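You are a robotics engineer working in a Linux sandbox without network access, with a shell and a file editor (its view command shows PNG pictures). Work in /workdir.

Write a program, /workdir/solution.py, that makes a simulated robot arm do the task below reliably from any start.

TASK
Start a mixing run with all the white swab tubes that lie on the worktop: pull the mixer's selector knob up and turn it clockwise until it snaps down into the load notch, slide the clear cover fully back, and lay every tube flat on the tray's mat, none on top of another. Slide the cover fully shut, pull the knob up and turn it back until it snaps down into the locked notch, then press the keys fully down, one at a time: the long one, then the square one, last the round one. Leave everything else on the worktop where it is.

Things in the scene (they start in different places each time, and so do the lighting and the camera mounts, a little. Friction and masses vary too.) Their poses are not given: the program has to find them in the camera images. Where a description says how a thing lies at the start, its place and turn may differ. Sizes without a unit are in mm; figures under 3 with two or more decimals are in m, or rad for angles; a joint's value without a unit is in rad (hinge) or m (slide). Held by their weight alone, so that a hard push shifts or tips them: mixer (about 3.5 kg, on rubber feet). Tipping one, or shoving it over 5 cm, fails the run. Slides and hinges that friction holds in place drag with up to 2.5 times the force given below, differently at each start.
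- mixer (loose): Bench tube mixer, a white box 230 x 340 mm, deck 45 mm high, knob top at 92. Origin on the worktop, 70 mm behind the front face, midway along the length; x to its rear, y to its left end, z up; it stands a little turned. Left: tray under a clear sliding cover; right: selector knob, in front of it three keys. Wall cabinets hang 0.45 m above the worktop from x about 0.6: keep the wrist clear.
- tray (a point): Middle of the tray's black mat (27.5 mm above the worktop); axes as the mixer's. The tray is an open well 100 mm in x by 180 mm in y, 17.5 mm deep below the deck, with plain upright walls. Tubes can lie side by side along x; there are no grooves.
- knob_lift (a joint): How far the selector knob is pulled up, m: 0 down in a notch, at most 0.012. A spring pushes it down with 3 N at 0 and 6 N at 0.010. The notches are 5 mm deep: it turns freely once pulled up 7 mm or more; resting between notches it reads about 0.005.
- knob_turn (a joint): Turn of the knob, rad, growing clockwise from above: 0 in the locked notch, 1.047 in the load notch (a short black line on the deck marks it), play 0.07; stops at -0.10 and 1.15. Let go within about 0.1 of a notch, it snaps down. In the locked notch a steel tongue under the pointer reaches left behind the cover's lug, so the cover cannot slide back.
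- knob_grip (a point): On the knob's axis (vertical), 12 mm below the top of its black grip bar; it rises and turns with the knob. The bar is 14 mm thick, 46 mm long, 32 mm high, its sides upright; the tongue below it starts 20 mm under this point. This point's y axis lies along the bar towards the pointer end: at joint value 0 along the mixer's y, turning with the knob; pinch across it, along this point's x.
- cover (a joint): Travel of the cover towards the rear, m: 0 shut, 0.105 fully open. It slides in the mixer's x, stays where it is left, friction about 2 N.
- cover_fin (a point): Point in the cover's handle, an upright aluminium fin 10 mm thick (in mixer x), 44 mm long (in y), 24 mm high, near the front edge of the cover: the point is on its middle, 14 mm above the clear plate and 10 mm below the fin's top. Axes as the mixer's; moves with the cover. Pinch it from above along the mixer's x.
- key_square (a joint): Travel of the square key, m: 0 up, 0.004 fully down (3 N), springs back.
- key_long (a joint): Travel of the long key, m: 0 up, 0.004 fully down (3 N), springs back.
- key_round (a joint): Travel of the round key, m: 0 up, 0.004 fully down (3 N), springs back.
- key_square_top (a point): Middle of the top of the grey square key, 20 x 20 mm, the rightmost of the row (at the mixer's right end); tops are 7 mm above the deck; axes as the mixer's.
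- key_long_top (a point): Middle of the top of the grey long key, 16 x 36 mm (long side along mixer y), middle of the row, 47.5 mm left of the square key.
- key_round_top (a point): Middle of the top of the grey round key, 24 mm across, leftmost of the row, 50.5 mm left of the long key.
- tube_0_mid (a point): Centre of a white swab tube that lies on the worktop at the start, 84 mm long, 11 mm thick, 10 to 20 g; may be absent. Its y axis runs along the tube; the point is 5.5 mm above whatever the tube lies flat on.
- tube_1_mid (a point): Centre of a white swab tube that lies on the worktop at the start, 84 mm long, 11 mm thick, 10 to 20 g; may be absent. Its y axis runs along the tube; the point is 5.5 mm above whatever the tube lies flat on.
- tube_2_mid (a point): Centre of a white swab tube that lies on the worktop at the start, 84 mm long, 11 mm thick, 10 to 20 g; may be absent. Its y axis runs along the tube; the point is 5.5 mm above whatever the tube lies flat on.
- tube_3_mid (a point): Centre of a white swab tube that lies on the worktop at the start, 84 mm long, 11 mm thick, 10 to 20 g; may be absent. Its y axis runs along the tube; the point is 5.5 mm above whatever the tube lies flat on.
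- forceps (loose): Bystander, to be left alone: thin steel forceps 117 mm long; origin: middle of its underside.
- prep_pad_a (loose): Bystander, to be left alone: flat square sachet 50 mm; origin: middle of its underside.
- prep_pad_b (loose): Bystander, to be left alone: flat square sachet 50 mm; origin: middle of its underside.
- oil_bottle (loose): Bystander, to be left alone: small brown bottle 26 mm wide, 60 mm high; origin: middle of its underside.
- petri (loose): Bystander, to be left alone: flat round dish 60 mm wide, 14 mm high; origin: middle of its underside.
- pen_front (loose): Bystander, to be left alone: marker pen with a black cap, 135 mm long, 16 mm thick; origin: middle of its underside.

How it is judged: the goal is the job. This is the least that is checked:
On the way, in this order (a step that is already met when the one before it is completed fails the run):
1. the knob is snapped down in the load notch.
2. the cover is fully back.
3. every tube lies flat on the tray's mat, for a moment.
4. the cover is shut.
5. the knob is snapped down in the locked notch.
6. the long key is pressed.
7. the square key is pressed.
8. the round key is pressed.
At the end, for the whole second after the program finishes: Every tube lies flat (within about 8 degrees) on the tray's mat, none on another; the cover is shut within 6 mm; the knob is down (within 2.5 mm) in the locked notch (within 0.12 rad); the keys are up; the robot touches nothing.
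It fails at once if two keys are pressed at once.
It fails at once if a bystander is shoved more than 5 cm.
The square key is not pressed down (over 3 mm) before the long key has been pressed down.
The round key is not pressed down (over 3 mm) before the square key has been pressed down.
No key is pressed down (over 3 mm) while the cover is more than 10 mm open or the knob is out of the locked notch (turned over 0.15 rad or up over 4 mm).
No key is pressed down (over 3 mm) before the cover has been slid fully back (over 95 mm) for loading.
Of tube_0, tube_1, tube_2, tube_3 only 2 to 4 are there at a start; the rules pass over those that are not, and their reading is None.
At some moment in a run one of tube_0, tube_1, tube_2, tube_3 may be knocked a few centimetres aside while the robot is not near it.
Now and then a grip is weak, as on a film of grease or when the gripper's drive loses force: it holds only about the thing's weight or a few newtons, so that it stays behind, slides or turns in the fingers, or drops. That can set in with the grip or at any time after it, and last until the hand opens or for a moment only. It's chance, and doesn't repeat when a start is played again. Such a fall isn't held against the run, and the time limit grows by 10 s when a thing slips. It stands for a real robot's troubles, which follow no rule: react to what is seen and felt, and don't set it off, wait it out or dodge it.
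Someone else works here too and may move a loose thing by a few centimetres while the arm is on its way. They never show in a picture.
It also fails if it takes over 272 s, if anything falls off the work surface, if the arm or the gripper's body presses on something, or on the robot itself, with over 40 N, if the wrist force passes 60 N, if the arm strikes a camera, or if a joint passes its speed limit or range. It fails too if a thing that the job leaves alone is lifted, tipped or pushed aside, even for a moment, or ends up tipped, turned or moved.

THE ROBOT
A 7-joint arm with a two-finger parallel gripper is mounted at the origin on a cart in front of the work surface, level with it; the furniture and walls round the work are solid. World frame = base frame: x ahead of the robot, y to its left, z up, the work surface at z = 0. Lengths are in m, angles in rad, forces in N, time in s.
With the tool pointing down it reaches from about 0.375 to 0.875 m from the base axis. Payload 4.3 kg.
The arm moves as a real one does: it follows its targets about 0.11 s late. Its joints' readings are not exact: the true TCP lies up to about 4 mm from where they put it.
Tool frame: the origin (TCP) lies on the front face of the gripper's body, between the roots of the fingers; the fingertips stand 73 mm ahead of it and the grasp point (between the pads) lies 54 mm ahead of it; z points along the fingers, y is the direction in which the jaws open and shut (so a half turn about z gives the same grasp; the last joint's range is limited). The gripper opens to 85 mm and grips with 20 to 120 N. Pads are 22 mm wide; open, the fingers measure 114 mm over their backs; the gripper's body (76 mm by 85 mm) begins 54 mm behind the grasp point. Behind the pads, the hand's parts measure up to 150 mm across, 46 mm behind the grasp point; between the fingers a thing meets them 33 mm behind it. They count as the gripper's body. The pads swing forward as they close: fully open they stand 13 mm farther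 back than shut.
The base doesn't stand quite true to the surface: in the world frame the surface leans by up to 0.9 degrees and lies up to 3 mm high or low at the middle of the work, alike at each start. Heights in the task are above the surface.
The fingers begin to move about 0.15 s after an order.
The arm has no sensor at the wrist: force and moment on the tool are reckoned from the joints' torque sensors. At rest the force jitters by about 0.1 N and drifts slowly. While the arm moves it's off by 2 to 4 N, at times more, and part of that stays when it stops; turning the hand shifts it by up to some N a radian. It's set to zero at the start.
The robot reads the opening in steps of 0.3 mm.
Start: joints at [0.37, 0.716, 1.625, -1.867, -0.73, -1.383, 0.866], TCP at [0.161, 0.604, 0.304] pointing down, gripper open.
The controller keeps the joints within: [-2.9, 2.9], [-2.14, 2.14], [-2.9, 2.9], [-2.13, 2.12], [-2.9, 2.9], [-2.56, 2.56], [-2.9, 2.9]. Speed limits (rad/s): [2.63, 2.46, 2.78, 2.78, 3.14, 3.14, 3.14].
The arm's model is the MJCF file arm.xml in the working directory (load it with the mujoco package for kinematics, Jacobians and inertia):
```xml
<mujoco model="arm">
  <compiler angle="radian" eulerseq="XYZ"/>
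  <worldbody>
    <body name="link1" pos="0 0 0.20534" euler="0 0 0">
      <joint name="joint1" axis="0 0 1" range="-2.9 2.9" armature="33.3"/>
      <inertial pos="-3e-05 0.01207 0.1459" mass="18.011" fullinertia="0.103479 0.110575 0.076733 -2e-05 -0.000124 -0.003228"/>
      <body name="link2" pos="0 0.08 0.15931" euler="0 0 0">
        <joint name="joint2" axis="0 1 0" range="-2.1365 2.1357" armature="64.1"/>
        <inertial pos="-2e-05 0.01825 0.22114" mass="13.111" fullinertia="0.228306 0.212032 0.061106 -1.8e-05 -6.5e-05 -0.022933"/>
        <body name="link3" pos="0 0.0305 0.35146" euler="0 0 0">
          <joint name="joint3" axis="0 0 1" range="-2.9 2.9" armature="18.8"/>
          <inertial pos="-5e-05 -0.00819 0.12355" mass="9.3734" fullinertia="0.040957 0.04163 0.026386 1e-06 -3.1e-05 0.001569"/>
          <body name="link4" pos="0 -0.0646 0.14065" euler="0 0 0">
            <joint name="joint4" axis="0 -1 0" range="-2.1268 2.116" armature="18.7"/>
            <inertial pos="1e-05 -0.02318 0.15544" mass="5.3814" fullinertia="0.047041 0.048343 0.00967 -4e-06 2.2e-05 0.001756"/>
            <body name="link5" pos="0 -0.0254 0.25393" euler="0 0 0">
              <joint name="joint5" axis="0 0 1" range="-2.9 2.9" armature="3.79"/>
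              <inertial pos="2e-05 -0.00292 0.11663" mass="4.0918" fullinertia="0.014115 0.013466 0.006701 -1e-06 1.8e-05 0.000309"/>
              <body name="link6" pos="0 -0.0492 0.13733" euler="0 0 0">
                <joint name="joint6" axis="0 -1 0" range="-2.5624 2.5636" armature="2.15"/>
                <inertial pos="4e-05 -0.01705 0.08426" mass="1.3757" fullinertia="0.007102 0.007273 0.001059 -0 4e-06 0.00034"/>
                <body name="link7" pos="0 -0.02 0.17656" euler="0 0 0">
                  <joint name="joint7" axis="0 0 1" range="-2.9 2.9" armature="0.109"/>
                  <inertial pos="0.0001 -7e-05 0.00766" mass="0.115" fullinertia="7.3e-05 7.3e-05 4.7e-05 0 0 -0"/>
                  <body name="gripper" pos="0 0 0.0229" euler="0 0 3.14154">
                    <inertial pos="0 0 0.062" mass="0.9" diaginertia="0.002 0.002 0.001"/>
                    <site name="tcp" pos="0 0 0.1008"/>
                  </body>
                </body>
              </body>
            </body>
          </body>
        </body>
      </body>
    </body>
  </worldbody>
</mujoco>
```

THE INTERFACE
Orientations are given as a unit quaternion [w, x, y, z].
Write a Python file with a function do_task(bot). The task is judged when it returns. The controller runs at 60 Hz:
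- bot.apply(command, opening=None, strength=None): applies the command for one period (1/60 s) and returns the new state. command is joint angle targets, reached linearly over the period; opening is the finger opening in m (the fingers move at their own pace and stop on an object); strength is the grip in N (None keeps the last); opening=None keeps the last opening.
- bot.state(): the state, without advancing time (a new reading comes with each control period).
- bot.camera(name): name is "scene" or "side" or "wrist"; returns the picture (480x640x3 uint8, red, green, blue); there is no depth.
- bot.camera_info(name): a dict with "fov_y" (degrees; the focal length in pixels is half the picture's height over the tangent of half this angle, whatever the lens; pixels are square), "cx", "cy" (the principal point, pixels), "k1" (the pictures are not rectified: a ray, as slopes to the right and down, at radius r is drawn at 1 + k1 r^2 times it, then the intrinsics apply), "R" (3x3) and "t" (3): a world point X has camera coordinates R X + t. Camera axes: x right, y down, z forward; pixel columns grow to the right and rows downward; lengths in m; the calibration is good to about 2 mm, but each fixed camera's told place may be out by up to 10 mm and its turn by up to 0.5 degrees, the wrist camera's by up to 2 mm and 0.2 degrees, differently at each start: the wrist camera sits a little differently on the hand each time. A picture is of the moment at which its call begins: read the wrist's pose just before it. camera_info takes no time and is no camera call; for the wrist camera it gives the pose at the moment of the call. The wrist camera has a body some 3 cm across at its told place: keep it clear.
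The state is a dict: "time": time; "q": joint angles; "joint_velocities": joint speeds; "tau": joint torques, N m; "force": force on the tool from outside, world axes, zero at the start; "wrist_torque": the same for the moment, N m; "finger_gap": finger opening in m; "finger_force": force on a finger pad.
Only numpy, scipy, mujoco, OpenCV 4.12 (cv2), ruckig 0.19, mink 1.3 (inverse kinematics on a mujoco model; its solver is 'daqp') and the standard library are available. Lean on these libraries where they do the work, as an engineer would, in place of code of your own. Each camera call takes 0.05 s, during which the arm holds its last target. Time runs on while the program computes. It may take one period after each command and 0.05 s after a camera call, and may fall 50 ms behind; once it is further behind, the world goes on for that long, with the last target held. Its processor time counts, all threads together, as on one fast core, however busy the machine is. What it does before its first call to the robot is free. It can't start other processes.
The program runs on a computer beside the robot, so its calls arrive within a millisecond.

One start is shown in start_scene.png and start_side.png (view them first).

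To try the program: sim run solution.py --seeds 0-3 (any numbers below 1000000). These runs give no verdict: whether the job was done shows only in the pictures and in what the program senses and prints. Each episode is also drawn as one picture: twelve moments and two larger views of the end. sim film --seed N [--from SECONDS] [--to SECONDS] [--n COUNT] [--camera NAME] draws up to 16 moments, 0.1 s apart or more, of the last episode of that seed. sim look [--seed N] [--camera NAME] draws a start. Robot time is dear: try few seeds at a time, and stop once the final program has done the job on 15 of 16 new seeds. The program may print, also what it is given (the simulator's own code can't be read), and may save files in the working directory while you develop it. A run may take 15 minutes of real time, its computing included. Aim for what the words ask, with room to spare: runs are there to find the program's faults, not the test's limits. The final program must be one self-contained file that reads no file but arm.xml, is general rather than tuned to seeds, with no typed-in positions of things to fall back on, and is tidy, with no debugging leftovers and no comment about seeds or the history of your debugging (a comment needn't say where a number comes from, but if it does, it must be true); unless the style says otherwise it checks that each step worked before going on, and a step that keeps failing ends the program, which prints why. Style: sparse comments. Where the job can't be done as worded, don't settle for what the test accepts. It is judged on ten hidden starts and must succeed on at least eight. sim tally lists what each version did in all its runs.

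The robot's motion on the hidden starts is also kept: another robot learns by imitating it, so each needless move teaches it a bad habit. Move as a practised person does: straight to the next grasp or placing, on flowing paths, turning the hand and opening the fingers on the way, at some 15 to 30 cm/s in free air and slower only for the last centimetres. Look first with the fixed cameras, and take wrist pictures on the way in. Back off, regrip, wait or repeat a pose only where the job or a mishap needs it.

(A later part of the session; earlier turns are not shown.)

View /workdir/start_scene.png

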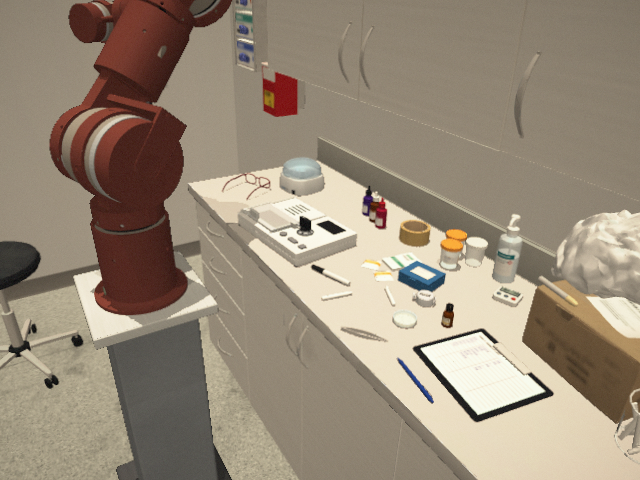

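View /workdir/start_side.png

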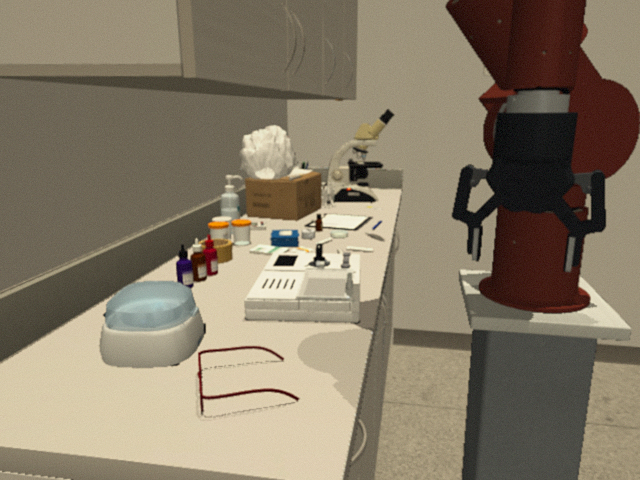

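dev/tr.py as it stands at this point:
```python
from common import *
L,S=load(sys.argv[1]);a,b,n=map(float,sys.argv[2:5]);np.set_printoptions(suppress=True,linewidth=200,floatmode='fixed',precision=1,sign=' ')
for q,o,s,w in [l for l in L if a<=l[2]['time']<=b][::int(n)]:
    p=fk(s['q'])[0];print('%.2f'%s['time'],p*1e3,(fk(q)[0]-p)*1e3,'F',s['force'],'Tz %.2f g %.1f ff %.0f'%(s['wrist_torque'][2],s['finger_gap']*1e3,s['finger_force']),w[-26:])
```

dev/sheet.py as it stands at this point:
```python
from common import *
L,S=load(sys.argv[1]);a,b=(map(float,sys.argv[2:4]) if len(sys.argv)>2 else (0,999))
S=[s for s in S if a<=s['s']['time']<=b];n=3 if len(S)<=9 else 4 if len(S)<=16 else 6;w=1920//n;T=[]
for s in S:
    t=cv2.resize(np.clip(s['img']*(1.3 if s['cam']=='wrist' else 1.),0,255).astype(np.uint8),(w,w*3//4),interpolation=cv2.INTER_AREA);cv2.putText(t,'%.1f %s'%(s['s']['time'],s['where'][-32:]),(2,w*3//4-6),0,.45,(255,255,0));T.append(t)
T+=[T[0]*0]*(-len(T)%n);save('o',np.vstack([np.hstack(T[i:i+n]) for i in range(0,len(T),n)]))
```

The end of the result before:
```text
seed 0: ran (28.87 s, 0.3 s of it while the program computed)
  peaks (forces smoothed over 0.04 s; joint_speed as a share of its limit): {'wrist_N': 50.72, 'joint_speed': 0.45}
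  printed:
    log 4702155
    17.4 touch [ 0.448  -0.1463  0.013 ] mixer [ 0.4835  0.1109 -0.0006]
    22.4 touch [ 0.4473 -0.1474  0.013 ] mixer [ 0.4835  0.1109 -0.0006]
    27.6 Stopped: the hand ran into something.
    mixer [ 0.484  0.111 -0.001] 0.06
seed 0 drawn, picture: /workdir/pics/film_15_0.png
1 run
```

```bash
cd /workdir/dev; python tr.py 4702155 3.6 13 8; echo; python tr.py 4702155 14.3 18.5 6;echo; python tr.py 4702155 26.5 28 4; python sheet.py 4702155 11 30
```

View /workdir/dev/o.png

```text
3.60 [ 516.2   37.6  124.1] [ 2.2  0.0 -5.6] F [-4.7  1.0  0.2] Tz 0.05 g 39.9 ff 0 turn_knob/descend
3.73 [ 519.8   39.1  118.2] [-1.2 -1.6 -9.8] F [-3.5  0.8 -0.1] Tz 0.04 g 39.9 ff 0 turn_knob/descend
3.87 [ 523.3   39.1  107.3] [ -4.6  -1.6 -11.4] F [-3.1 -0.0  1.0] Tz 0.07 g 39.9 ff 0 turn_knob/descend
4.00 [ 521.0   37.8   92.7] [-2.3 -0.3 -7.0] F [-3.0  1.5  1.1] Tz 0.01 g 39.9 ff 0 turn_knob/descend
4.13 [ 517.5   37.6   81.9] [ 1.2 -0.0 -1.0] F [-1.8  0.8  0.7] Tz -0.01 g 39.9 ff 0 turn_knob/descend
4.27 [ 518.1   37.6   79.1] [ 0.6 -0.1  0.5] F [-1.7  1.3  0.5] Tz -0.01 g 39.9 ff 0 turn_knob/grip/wait
4.40 [ 518.7   37.7   79.1] [ 0.0 -0.2  0.4] F [-2.4  1.3 -0.0] Tz -0.00 g 31.6 ff 0 turn_knob/grip/wait
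4.53 [ 518.4   37.7   79.1] [ 0.3 -0.2  0.5] F [-17.3   0.1  11.9] Tz 0.08 g 14.5 ff 40 turn_knob/grip/wait
4.67 [ 518.1   37.7   79.0] [ 0.5 -0.2  1.8] F [-10.5   0.4  16.4] Tz 0.04 g 14.2 ff 39 turn_knob
4.80 [ 518.3   37.8   79.7] [-0.1 -0.3  3.6] F [-14.4  -1.8  -4.8] Tz 0.08 g 14.2 ff 39 turn_knob
4.93 [ 518.1   38.0   82.0] [-0.1 -0.4  4.3] F [-6.0 -4.0 -6.7] Tz -0.03 g 14.2 ff 38 turn_knob
5.07 [ 517.9   37.7   84.9] [ 0.1 -0.2  3.1] F [-0.9  1.0 -7.8] Tz 0.00 g 14.2 ff 38 turn_knob
5.20 [ 517.6   37.4   87.0] [ 0.3  0.1  1.5] F [ 3.3  6.3 -8.2] Tz 0.06 g 14.2 ff 38 turn_knob
5.33 [ 517.6   37.4   87.6] [ 0.4  0.2  1.3] F [ 4.4  5.8 -8.7] Tz 0.08 g 14.2 ff 38 turn_knob
5.47 [ 517.7   37.6   87.7] [ 0.3  0.0  1.3] F [ 3.3  1.5 -8.1] Tz 0.04 g 14.2 ff 38 turn_knob
5.60 [ 518.4   37.5   88.2] [-0.4  0.1  0.9] F [-8.9  4.5 -8.3] Tz 0.19 g 14.2 ff 41 turn_knob
5.73 [ 518.3   37.6   88.5] [-0.5 -0.0  0.3] F [-1.6  2.2 -7.7] Tz 0.11 g 14.2 ff 38 turn_knob
5.87 [ 518.2   37.7   88.8] [-0.4 -0.1 -0.3] F [ 4.0  3.4 -8.3] Tz 0.02 g 13.8 ff 39 turn_knob
6.00 [ 518.3   37.7   88.9] [-0.5 -0.1 -0.9] F [ 3.5  3.3 -8.6] Tz 0.05 g 13.8 ff 39 turn_knob
6.13 [ 518.4   37.7   89.0] [-0.6 -0.1 -1.5] F [ 2.0  3.5 -9.8] Tz 0.06 g 13.8 ff 40 turn_knob
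6.27 [ 518.5   37.7   89.2] [-0.7 -0.1 -2.3] F [ 1.5  2.7 -9.7] Tz 0.03 g 13.8 ff 41 turn_knob
6.40 [ 518.5   37.7   88.8] [-0.7 -0.1 -2.5] F [ 2.3  2.8 -8.0] Tz -0.00 g 13.8 ff 42 turn_knob
6.53 [ 518.5   37.8   88.1] [-0.7 -0.2 -2.1] F [ 2.9  1.3 -7.0] Tz 0.00 g 13.8 ff 43 turn_knob
6.67 [ 518.4   37.8   87.8] [-0.7 -0.2 -1.7] F [ 2.9  1.7 -6.8] Tz -0.02 g 13.8 ff 43 turn_knob
6.80 [ 518.5   37.8   87.6] [-0.7 -0.1 -2.4] F [ 1.3  3.7 -6.6] Tz 0.01 g 13.8 ff 44 turn_knob
6.93 [ 518.4   37.7   85.9] [-0.6 -0.1 -2.0] F [ 3.1  4.7 -5.4] Tz 0.02 g 13.8 ff 45 turn_knob
7.07 [ 518.3   37.8   84.0] [-0.5 -0.1 -1.6] F [ 4.1  4.0 -5.1] Tz 0.02 g 13.8 ff 44 turn_knob/release/wait
7.20 [ 518.2   37.6   82.5] [-0.5 -0.0 -0.4] F [ 2.4  0.6  0.7] Tz -0.08 g 20.0 ff 0 turn_knob/release/wait
7.33 [ 517.8   36.9   82.2] [-0.0  0.7  2.7] F [ 2.2 -0.0  0.2] Tz -0.09 g 39.0 ff 0 turn_knob/rise
7.47 [ 517.1   36.7   83.8] [ 0.7  0.9  8.8] F [ 3.6 -0.8 -1.7] Tz -0.13 g 39.9 ff 0 turn_knob/rise
7.60 [ 513.0   35.4   92.1] [  4.8   2.2  12.8] F [ 3.8 -0.3 -2.8] Tz -0.15 g 39.9 ff 0 turn_knob/rise
7.78 [ 517.7   37.3  112.7] [-0.3  1.1  3.7] F [ 3.2  0.2 -2.3] Tz -0.10 g 39.9 ff 0 slide_cover/hover
7.92 [ 518.6   39.5  120.2] [-3.5  3.4  2.3] F [ 4.2 -0.8 -1.7] Tz -0.16 g 34.8 ff 0 slide_cover/hover
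8.05 [ 513.9   45.1  123.3] [-5.1  9.9  0.2] F [ 4.3 -1.8 -0.7] Tz -0.16 g 34.1 ff 0 slide_cover/hover
8.18 [ 507.6   58.7  124.8] [-9.7 17.4 -2.6] F [ 3.2 -3.0 -0.5] Tz -0.08 g 34.1 ff 0 slide_cover/hover
8.32 [ 498.2   82.5  125.8] [-14.6  21.4  -5.5] F [ 1.7 -2.1  0.8] Tz -0.03 g 34.1 ff 0 slide_cover/hover
8.45 [ 483.5  112.2  124.1] [-15.7  22.2  -5.7] F [ 1.5 -0.7  0.3] Tz -0.03 g 34.1 ff 0 slide_cover/hover
8.58 [ 466.7  143.3  121.6] [-13.4  19.2  -5.0] F [ 0.1 -0.8 -1.4] Tz 0.02 g 34.1 ff 0 slide_cover/hover
8.72 [ 452.3  171.5  119.6] [-10.2  12.8  -4.4] F [-0.3 -0.7 -0.6] Tz 0.04 g 34.1 ff 0 slide_cover/hover
8.85 [ 441.6  192.4  118.3] [-6.1  4.6 -3.8] F [-1.6  0.4 -0.4] Tz 0.03 g 34.1 ff 0 slide_cover/hover
9.03 [ 435.2  204.6  117.2] [-2.9 -2.6 -4.4] F [-2.7 -1.7 -0.0] Tz 0.10 g 34.1 ff 0 slide_cover/descend
9.17 [ 433.8  203.7  114.0] [-2.0 -0.7 -5.6] F [-2.6 -0.3  0.7] Tz 0.03 g 34.1 ff 0 slide_cover/descend
9.30 [ 432.8  202.6  107.3] [-1.3  0.5 -8.6] F [-2.5 -0.2  2.0] Tz 0.03 g 34.1 ff 0 slide_cover/descend
9.43 [ 432.3  202.5   95.7] [-0.8  0.5 -9.5] F [-3.1  0.0  0.6] Tz 0.02 g 34.1 ff 0 slide_cover/descend
9.57 [ 431.2  202.3   82.1] [ 0.3  0.7 -6.5] F [-2.4 -0.1  0.3] Tz 0.04 g 34.1 ff 0 slide_cover/descend
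9.70 [ 430.4  202.2   71.7] [ 1.1  0.8 -1.6] F [-2.5 -1.5  0.2] Tz 0.08 g 34.1 ff 0 slide_cover/descend
9.83 [ 430.7  202.6   68.1] [ 0.8  0.4  0.3] F [-2.3 -1.6  0.8] Tz 0.07 g 34.1 ff 0 slide_cover/grip/wait
9.97 [ 431.1  203.1   68.0] [ 0.3 -0.0  0.4] F [-2.7 -2.0  1.0] Tz 0.08 g 28.0 ff 0 slide_cover/grip/wait
10.10 [ 431.1  203.1   68.0] [ 0.4 -0.0  0.4] F [-4.0 -1.6  3.1] Tz 0.05 g 10.6 ff 22 slide_cover/grip/wait
10.23 [ 431.1  203.1   68.0] [ 0.4 -0.0  0.4] F [-3.9 -1.6  3.0] Tz 0.05 g 10.6 ff 22 slide_cover/wait
10.37 [ 431.2  203.1   68.1] [ 2.0  0.1  0.3] F [-6.3 -0.9 -0.7] Tz 0.06 g 10.6 ff 22 slide_cover/push
10.50 [ 433.3  203.0   68.3] [ 5.9  0.4  0.1] F [-7.3  5.2 -9.0] Tz 0.16 g 11.3 ff 10 slide_cover/push
10.63 [ 440.4  203.6   68.1] [ 11.7   0.6   0.3] F [-7.5  1.1 -4.2] Tz 0.09 g 11.3 ff 10 slide_cover/push
10.77 [ 454.4  204.7   67.9] [ 15.1   0.6   0.5] F [-8.1 -2.5  0.5] Tz -0.03 g 11.3 ff 11 slide_cover/push
10.90 [ 471.2  205.5   67.3] [ 18.3   1.0   1.0] F [-8.2  9.9 18.0] Tz 0.14 g 11.3 ff 12 slide_cover/push
11.03 [ 490.5  206.8   67.5] [ 17.7   0.8   0.9] F [-7.5  4.4  8.1] Tz 0.05 g 11.3 ff 11 slide_cover/push
11.17 [ 509.2  207.7   68.6] [13.8  0.7 -0.2] F [ -8.5   2.8 -17.8] Tz 0.07 g 11.3 ff 8 slide_cover/push
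11.30 [ 522.9  208.5   68.7] [ 8.2  0.4 -0.3] F [ -8.9   3.3 -14.8] Tz 0.10 g 11.3 ff 8 slide_cover/push
11.43 [ 530.8  208.9   68.5] [ 4.5  0.3 -0.1] F [-8.1  6.1 -9.8] Tz 0.12 g 11.3 ff 8 slide_cover/push
11.57 [ 533.9  209.1   68.5] [ 3.2  0.2 -0.1] F [-8.0  5.4 -9.0] Tz 0.08 g 11.3 ff 9 slide_cover/push
11.70 [ 534.7  209.1   68.5] [ 3.7  0.2 -0.1] F [-13.8   3.5  -8.6] Tz 0.04 g 11.3 ff 8 slide_cover/push
11.83 [ 534.9  209.0   68.6] [-0.2  0.1 -0.1] F [ -3.5   4.5 -13.2] Tz 0.05 g 11.3 ff 8 slide_cover/release/wait
11.97 [ 534.2  207.6   68.6] [ 0.5  1.5  0.8] F [-2.4  1.2 -1.7] Tz -0.01 g 27.0 ff 0 slide_cover/rise
12.10 [ 533.9  207.8   68.8] [ 0.8  1.2  6.0] F [-2.1  0.7 -2.3] Tz 0.01 g 34.1 ff 0 slide_cover/rise
12.23 [ 533.5  208.1   74.3] [  1.3   0.9  11.9] F [-2.2  0.7 -3.2] Tz -0.01 g 34.1 ff 0 slide_cover/rise
12.42 [ 538.7  211.0   97.2] [-4.0 -2.3  4.7] F [-3.7  0.5 -2.0] Tz 0.03 g 34.1 ff 0 load/pick
12.55 [ 537.8  210.7  109.8] [-4.0 -5.8  5.3] F [-0.7  1.5 -1.6] Tz 0.00 g 35.4 ff 0 load/pick
12.68 [ 533.6  204.2  118.9] [ -2.4 -10.8   3.6] F [-1.4  1.8 -1.9] Tz -0.02 g 46.0 ff 0 load/pick
12.82 [ 529.7  191.0  124.4] [ -3.6 -20.0   0.0] F [-0.2  3.3 -0.9] Tz -0.07 g 46.0 ff 0 load/pick
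12.95 [ 523.4  167.8  125.4] [ -4.3 -27.9  -0.8] F [-0.4  1.1 -0.3] Tz -0.00 g 46.0 ff 0 load/pick

14.30 [ 456.9 -121.7  122.5] [ 0.3 -5.2 -7.3] F [ 2.0 -1.4  0.6] Tz -0.11 g 46.0 ff 0 load/pick
14.40 [ 458.2 -125.0  116.2] [ -3.2  -6.3 -10.2] F [ 2.8 -2.9  1.2] Tz -0.13 g 46.0 ff 0 load/pick
14.50 [ 459.8 -129.0  106.9] [ -7.3  -7.3 -11.6] F [ 3.3 -1.9  1.6] Tz -0.14 g 46.0 ff 0 load/pick
14.60 [ 455.9 -135.2   95.4] [-5.8 -5.5 -9.6] F [ 3.7 -3.0 -0.1] Tz -0.16 g 46.0 ff 0 load/pick
14.70 [ 449.8 -141.0   84.3] [-1.2 -2.8 -4.9] F [ 3.4 -2.2 -1.1] Tz -0.17 g 46.0 ff 0 load/pick
14.85 [ 446.2 -145.1   75.3] [ 1.6 -0.3  0.3] F [ 3.5 -2.7 -0.4] Tz -0.18 g 46.0 ff 0 load/pick
14.95 [ 447.0 -145.7   74.6] [ 0.6 -0.4 -2.3] F [ 3.1 -2.3 -0.1] Tz -0.14 g 46.0 ff 0 load/pick
15.05 [ 448.8 -146.2   73.8] [-1.0 -0.0 -5.9] F [ 2.5 -2.7  0.6] Tz -0.11 g 35.1 ff 0 load/pick
15.15 [ 449.6 -146.8   70.0] [ -1.6   0.5 -10.2] F [ 1.3 -2.9  1.1] Tz -0.07 g 24.2 ff 0 load/pick
15.25 [ 449.6 -147.7   61.9] [ -1.5   1.2 -12.0] F [ 3.1 -3.0  1.7] Tz -0.14 g 24.2 ff 0 load/pick
15.35 [ 448.1 -148.1   50.3] [  0.0   1.7 -11.6] F [ 3.1 -3.4  0.4] Tz -0.14 g 24.2 ff 0 load/pick
15.45 [ 446.5 -147.5   37.6] [ 1.6  1.0 -8.4] F [ 2.8 -2.7 -0.1] Tz -0.11 g 24.2 ff 0 load/pick
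15.55 [ 444.9 -146.5   26.7] [ 3.2  0.0 -4.4] F [ 2.3 -4.0 -0.6] Tz -0.09 g 24.2 ff 0 load/pick
15.65 [ 443.8 -146.0   19.6] [ 4.3 -0.5 -0.8] F [ 4.6 -3.1 -0.6] Tz -0.20 g 24.2 ff 0 load/pick
15.75 [ 443.7 -145.9   16.7] [ 4.4 -0.6  0.3] F [ 4.8 -2.5 -0.1] Tz -0.22 g 24.2 ff 0 load/pick
15.85 [ 444.8 -146.0   16.4] [ 3.3 -0.5  0.6] F [ 3.3 -2.3 -0.1] Tz -0.15 g 24.2 ff 0 load/pick/wait
15.95 [ 446.4 -146.3   16.7] [ 1.7 -0.2  0.3] F [ 3.0 -1.3 -0.7] Tz -0.14 g 24.2 ff 0 load/pick/wait
16.05 [ 447.5 -146.5   16.9] [ 0.6 -0.0 -0.1] F [ 2.6 -1.4 -0.9] Tz -0.14 g 24.2 ff 0 load/pick
16.15 [ 447.7 -146.5   17.0] [ 0.4  0.0 -0.4] F [ 2.6 -1.4 -0.9] Tz -0.12 g 24.2 ff 0 load/pick
16.25 [ 448.1 -146.5   16.9] [ 0.0  0.0 -0.7] F [ 2.6 -1.4 -0.6] Tz -0.12 g 24.2 ff 0 load/pick
16.35 [ 448.3 -146.5   16.9] [-0.2  0.0 -0.9] F [ 2.2 -1.3 -0.4] Tz -0.09 g 24.2 ff 0 load/pick
16.45 [ 448.3 -146.4   16.8] [-0.2 -0.0 -1.2] F [ 2.2 -1.3 -0.6] Tz -0.11 g 24.2 ff 0 load/pick
16.55 [ 448.6 -146.5   16.4] [-0.6  0.0 -1.0] F [ 2.6 -1.0 -0.4] Tz -0.13 g 24.2 ff 0 load/pick
16.65 [ 448.6 -146.5   15.7] [-0.6  0.1 -0.7] F [ 2.6 -1.0 -0.4] Tz -0.12 g 24.2 ff 0 load/pick
16.75 [ 448.4 -146.4   15.1] [-0.3 -0.1 -0.4] F [ 2.5 -1.0 -0.4] Tz -0.12 g 24.2 ff 0 load/pick
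16.85 [ 448.3 -146.3   14.7] [-0.2 -0.2 -0.2] F [ 2.8 -1.1 -0.4] Tz -0.12 g 24.2 ff 0 load/pick
16.95 [ 448.2 -146.4   14.4] [-0.1 -0.1 -0.2] F [ 3.2 -1.7 -0.5] Tz -0.14 g 24.2 ff 0 load/pick
17.05 [ 448.2 -146.4   14.1] [-0.1 -0.1 -0.3] F [ 3.3 -1.6 -0.2] Tz -0.14 g 24.2 ff 0 load/pick
17.15 [ 448.1 -146.4   13.8] [-0.1 -0.1 -0.3] F [ 3.0 -1.8 -0.1] Tz -0.15 g 24.2 ff 0 load/pick
17.25 [ 448.1 -146.3   13.5] [ 0.0 -0.1 -0.2] F [ 2.9 -1.6 -0.2] Tz -0.14 g 24.2 ff 0 load/pick
17.35 [ 448.0 -146.3   13.1] [ 0.1 -0.2 -0.2] F [ 3.4 -1.9 -0.2] Tz -0.15 g 24.2 ff 0 load/pick
17.45 [ 448.0 -146.3   12.9] [-0.0  0.0  1.7] F [ 3.4 -1.4 16.6] Tz -0.16 g 24.2 ff 8 load/pick/grip/wait
17.55 [ 448.0 -146.3   12.9] [-0.0  0.0  1.4] F [ 3.4 -1.5 15.8] Tz -0.15 g 24.2 ff 8 load/pick/grip/wait
17.65 [ 448.2 -146.4   13.0] [-0.2  0.1  2.0] F [-7.3 -0.5 52.1] Tz -0.14 g 18.7 ff 26 load/pick/grip/wait
17.75 [ 448.4 -146.4   13.2] [-0.5  0.1  1.8] F [-0.5 -1.8 50.5] Tz -0.12 g 10.3 ff 28 load/release/wait
17.85 [ 448.5 -146.4   13.2] [-0.5  0.1  1.8] F [ 2.2 -1.7 17.0] Tz -0.15 g 13.5 ff 9 load/release/wait
17.95 [ 448.5 -146.3   13.2] [-0.5  0.1  2.2] F [ 3.0 -1.6 -1.2] Tz -0.13 g 23.8 ff 0 load/rise
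18.05 [ 448.6 -146.3   13.3] [-0.6  0.1  4.4] F [ 3.3 -1.6 -1.2] Tz -0.15 g 24.2 ff 0 load/rise
18.15 [ 449.1 -146.7   15.6] [-1.1  0.4  8.5] F [ 3.7 -1.6 -2.6] Tz -0.17 g 24.2 ff 0 load/rise
18.25 [ 449.1 -147.1   22.4] [-1.1  0.8 12.9] F [ 2.2 -2.5 -3.7] Tz -0.11 g 24.2 ff 0 load/rise
18.35 [ 450.5 -147.9   34.9] [-2.5  1.6 16.5] F [ 3.0 -4.1 -3.8] Tz -0.13 g 24.2 ff 0 load/rise
18.45 [ 450.9 -147.7   52.3] [-3.0  1.4 18.3] F [ 3.1 -3.5 -1.3] Tz -0.14 g 24.2 ff 0 load/rise

26.50 [ 476.0  250.2   43.1] [-0.3  0.2 -1.6] F [ 1.9 -5.3  0.3] Tz -0.15 g 10.6 ff 10 load/place/push
26.57 [ 476.2  250.5   42.7] [-0.5 -0.2 -2.2] F [ 1.9 -5.4  0.1] Tz -0.15 g 10.6 ff 10 load/place/push
26.63 [ 476.4  250.7   42.1] [-0.7 -0.4 -2.6] F [ 1.9 -5.6 -0.3] Tz -0.14 g 10.6 ff 10 load/place/push
26.70 [ 476.4  250.8   41.1] [-0.7 -0.5 -2.0] F [ 1.9 -5.2 -0.2] Tz -0.14 g 10.6 ff 10 load/place/push
26.77 [ 476.3  250.7   40.1] [-0.0  0.0  0.2] F [ 2.0 -3.9 27.5] Tz -0.17 g 10.6 ff 20 load/place/release/wait
26.83 [ 476.3  250.7   39.8] [-0.0 -0.0  0.5] F [-0.9 -5.0 45.0] Tz -0.18 g 10.9 ff 26 load/place/release/wait
26.90 [ 476.4  251.0   39.8] [-0.2 -0.3  0.5] F [  0.8 -10.9  45.3] Tz -0.15 g 10.9 ff 26 load/place/release/wait
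26.97 [ 476.5  250.8   39.8] [-0.2 -0.1  0.5] F [  2.3 -32.8  37.4] Tz -0.18 g 14.5 ff 42 load/place/release/wait
27.03 [ 476.5  250.8   39.8] [-0.3 -0.1  0.5] F [ -1.4 -29.6  37.9] Tz -0.18 g 14.5 ff 41 load/place/release/wait
27.10 [ 476.5  250.8   39.8] [-0.3 -0.1  0.5] F [ -1.3 -29.7  37.5] Tz -0.19 g 14.5 ff 41 load/place/release/wait
27.17 [ 476.5  250.8   39.8] [-0.3 -0.1  0.5] F [ -1.3 -29.7  37.4] Tz -0.19 g 14.5 ff 41 load/place/release/wait
27.23 [ 476.5  250.8   39.8] [-0.3 -0.1  0.5] F [ -1.4 -29.6  37.4] Tz -0.17 g 14.5 ff 41 load/place/release/wait
27.30 [ 476.5  250.8   39.8] [-0.3 -0.1  0.5] F [ -1.2 -29.7  37.4] Tz -0.19 g 14.5 ff 41 load/place/release/wait
27.37 [ 476.5  250.8   39.8] [-0.3 -0.1  0.5] F [ -1.2 -29.7  37.4] Tz -0.18 g 14.5 ff 41 load/place/release/wait
27.43 [ 476.5  250.8   39.8] [-0.3 -0.1  0.5] F [ -1.2 -29.6  37.5] Tz -0.19 g 14.5 ff 41 load/place/release/wait
27.50 [ 476.5  250.8   39.8] [-0.3 -0.1  0.5] F [ -1.2 -29.6  37.5] Tz -0.19 g 14.5 ff 41 load/place/release/wait
27.57 [ 476.5  250.8   39.8] [-0.3 -0.1  0.7] F [ -1.2 -29.8  37.7] Tz -0.20 g 14.5 ff 41 load/place/rise
```

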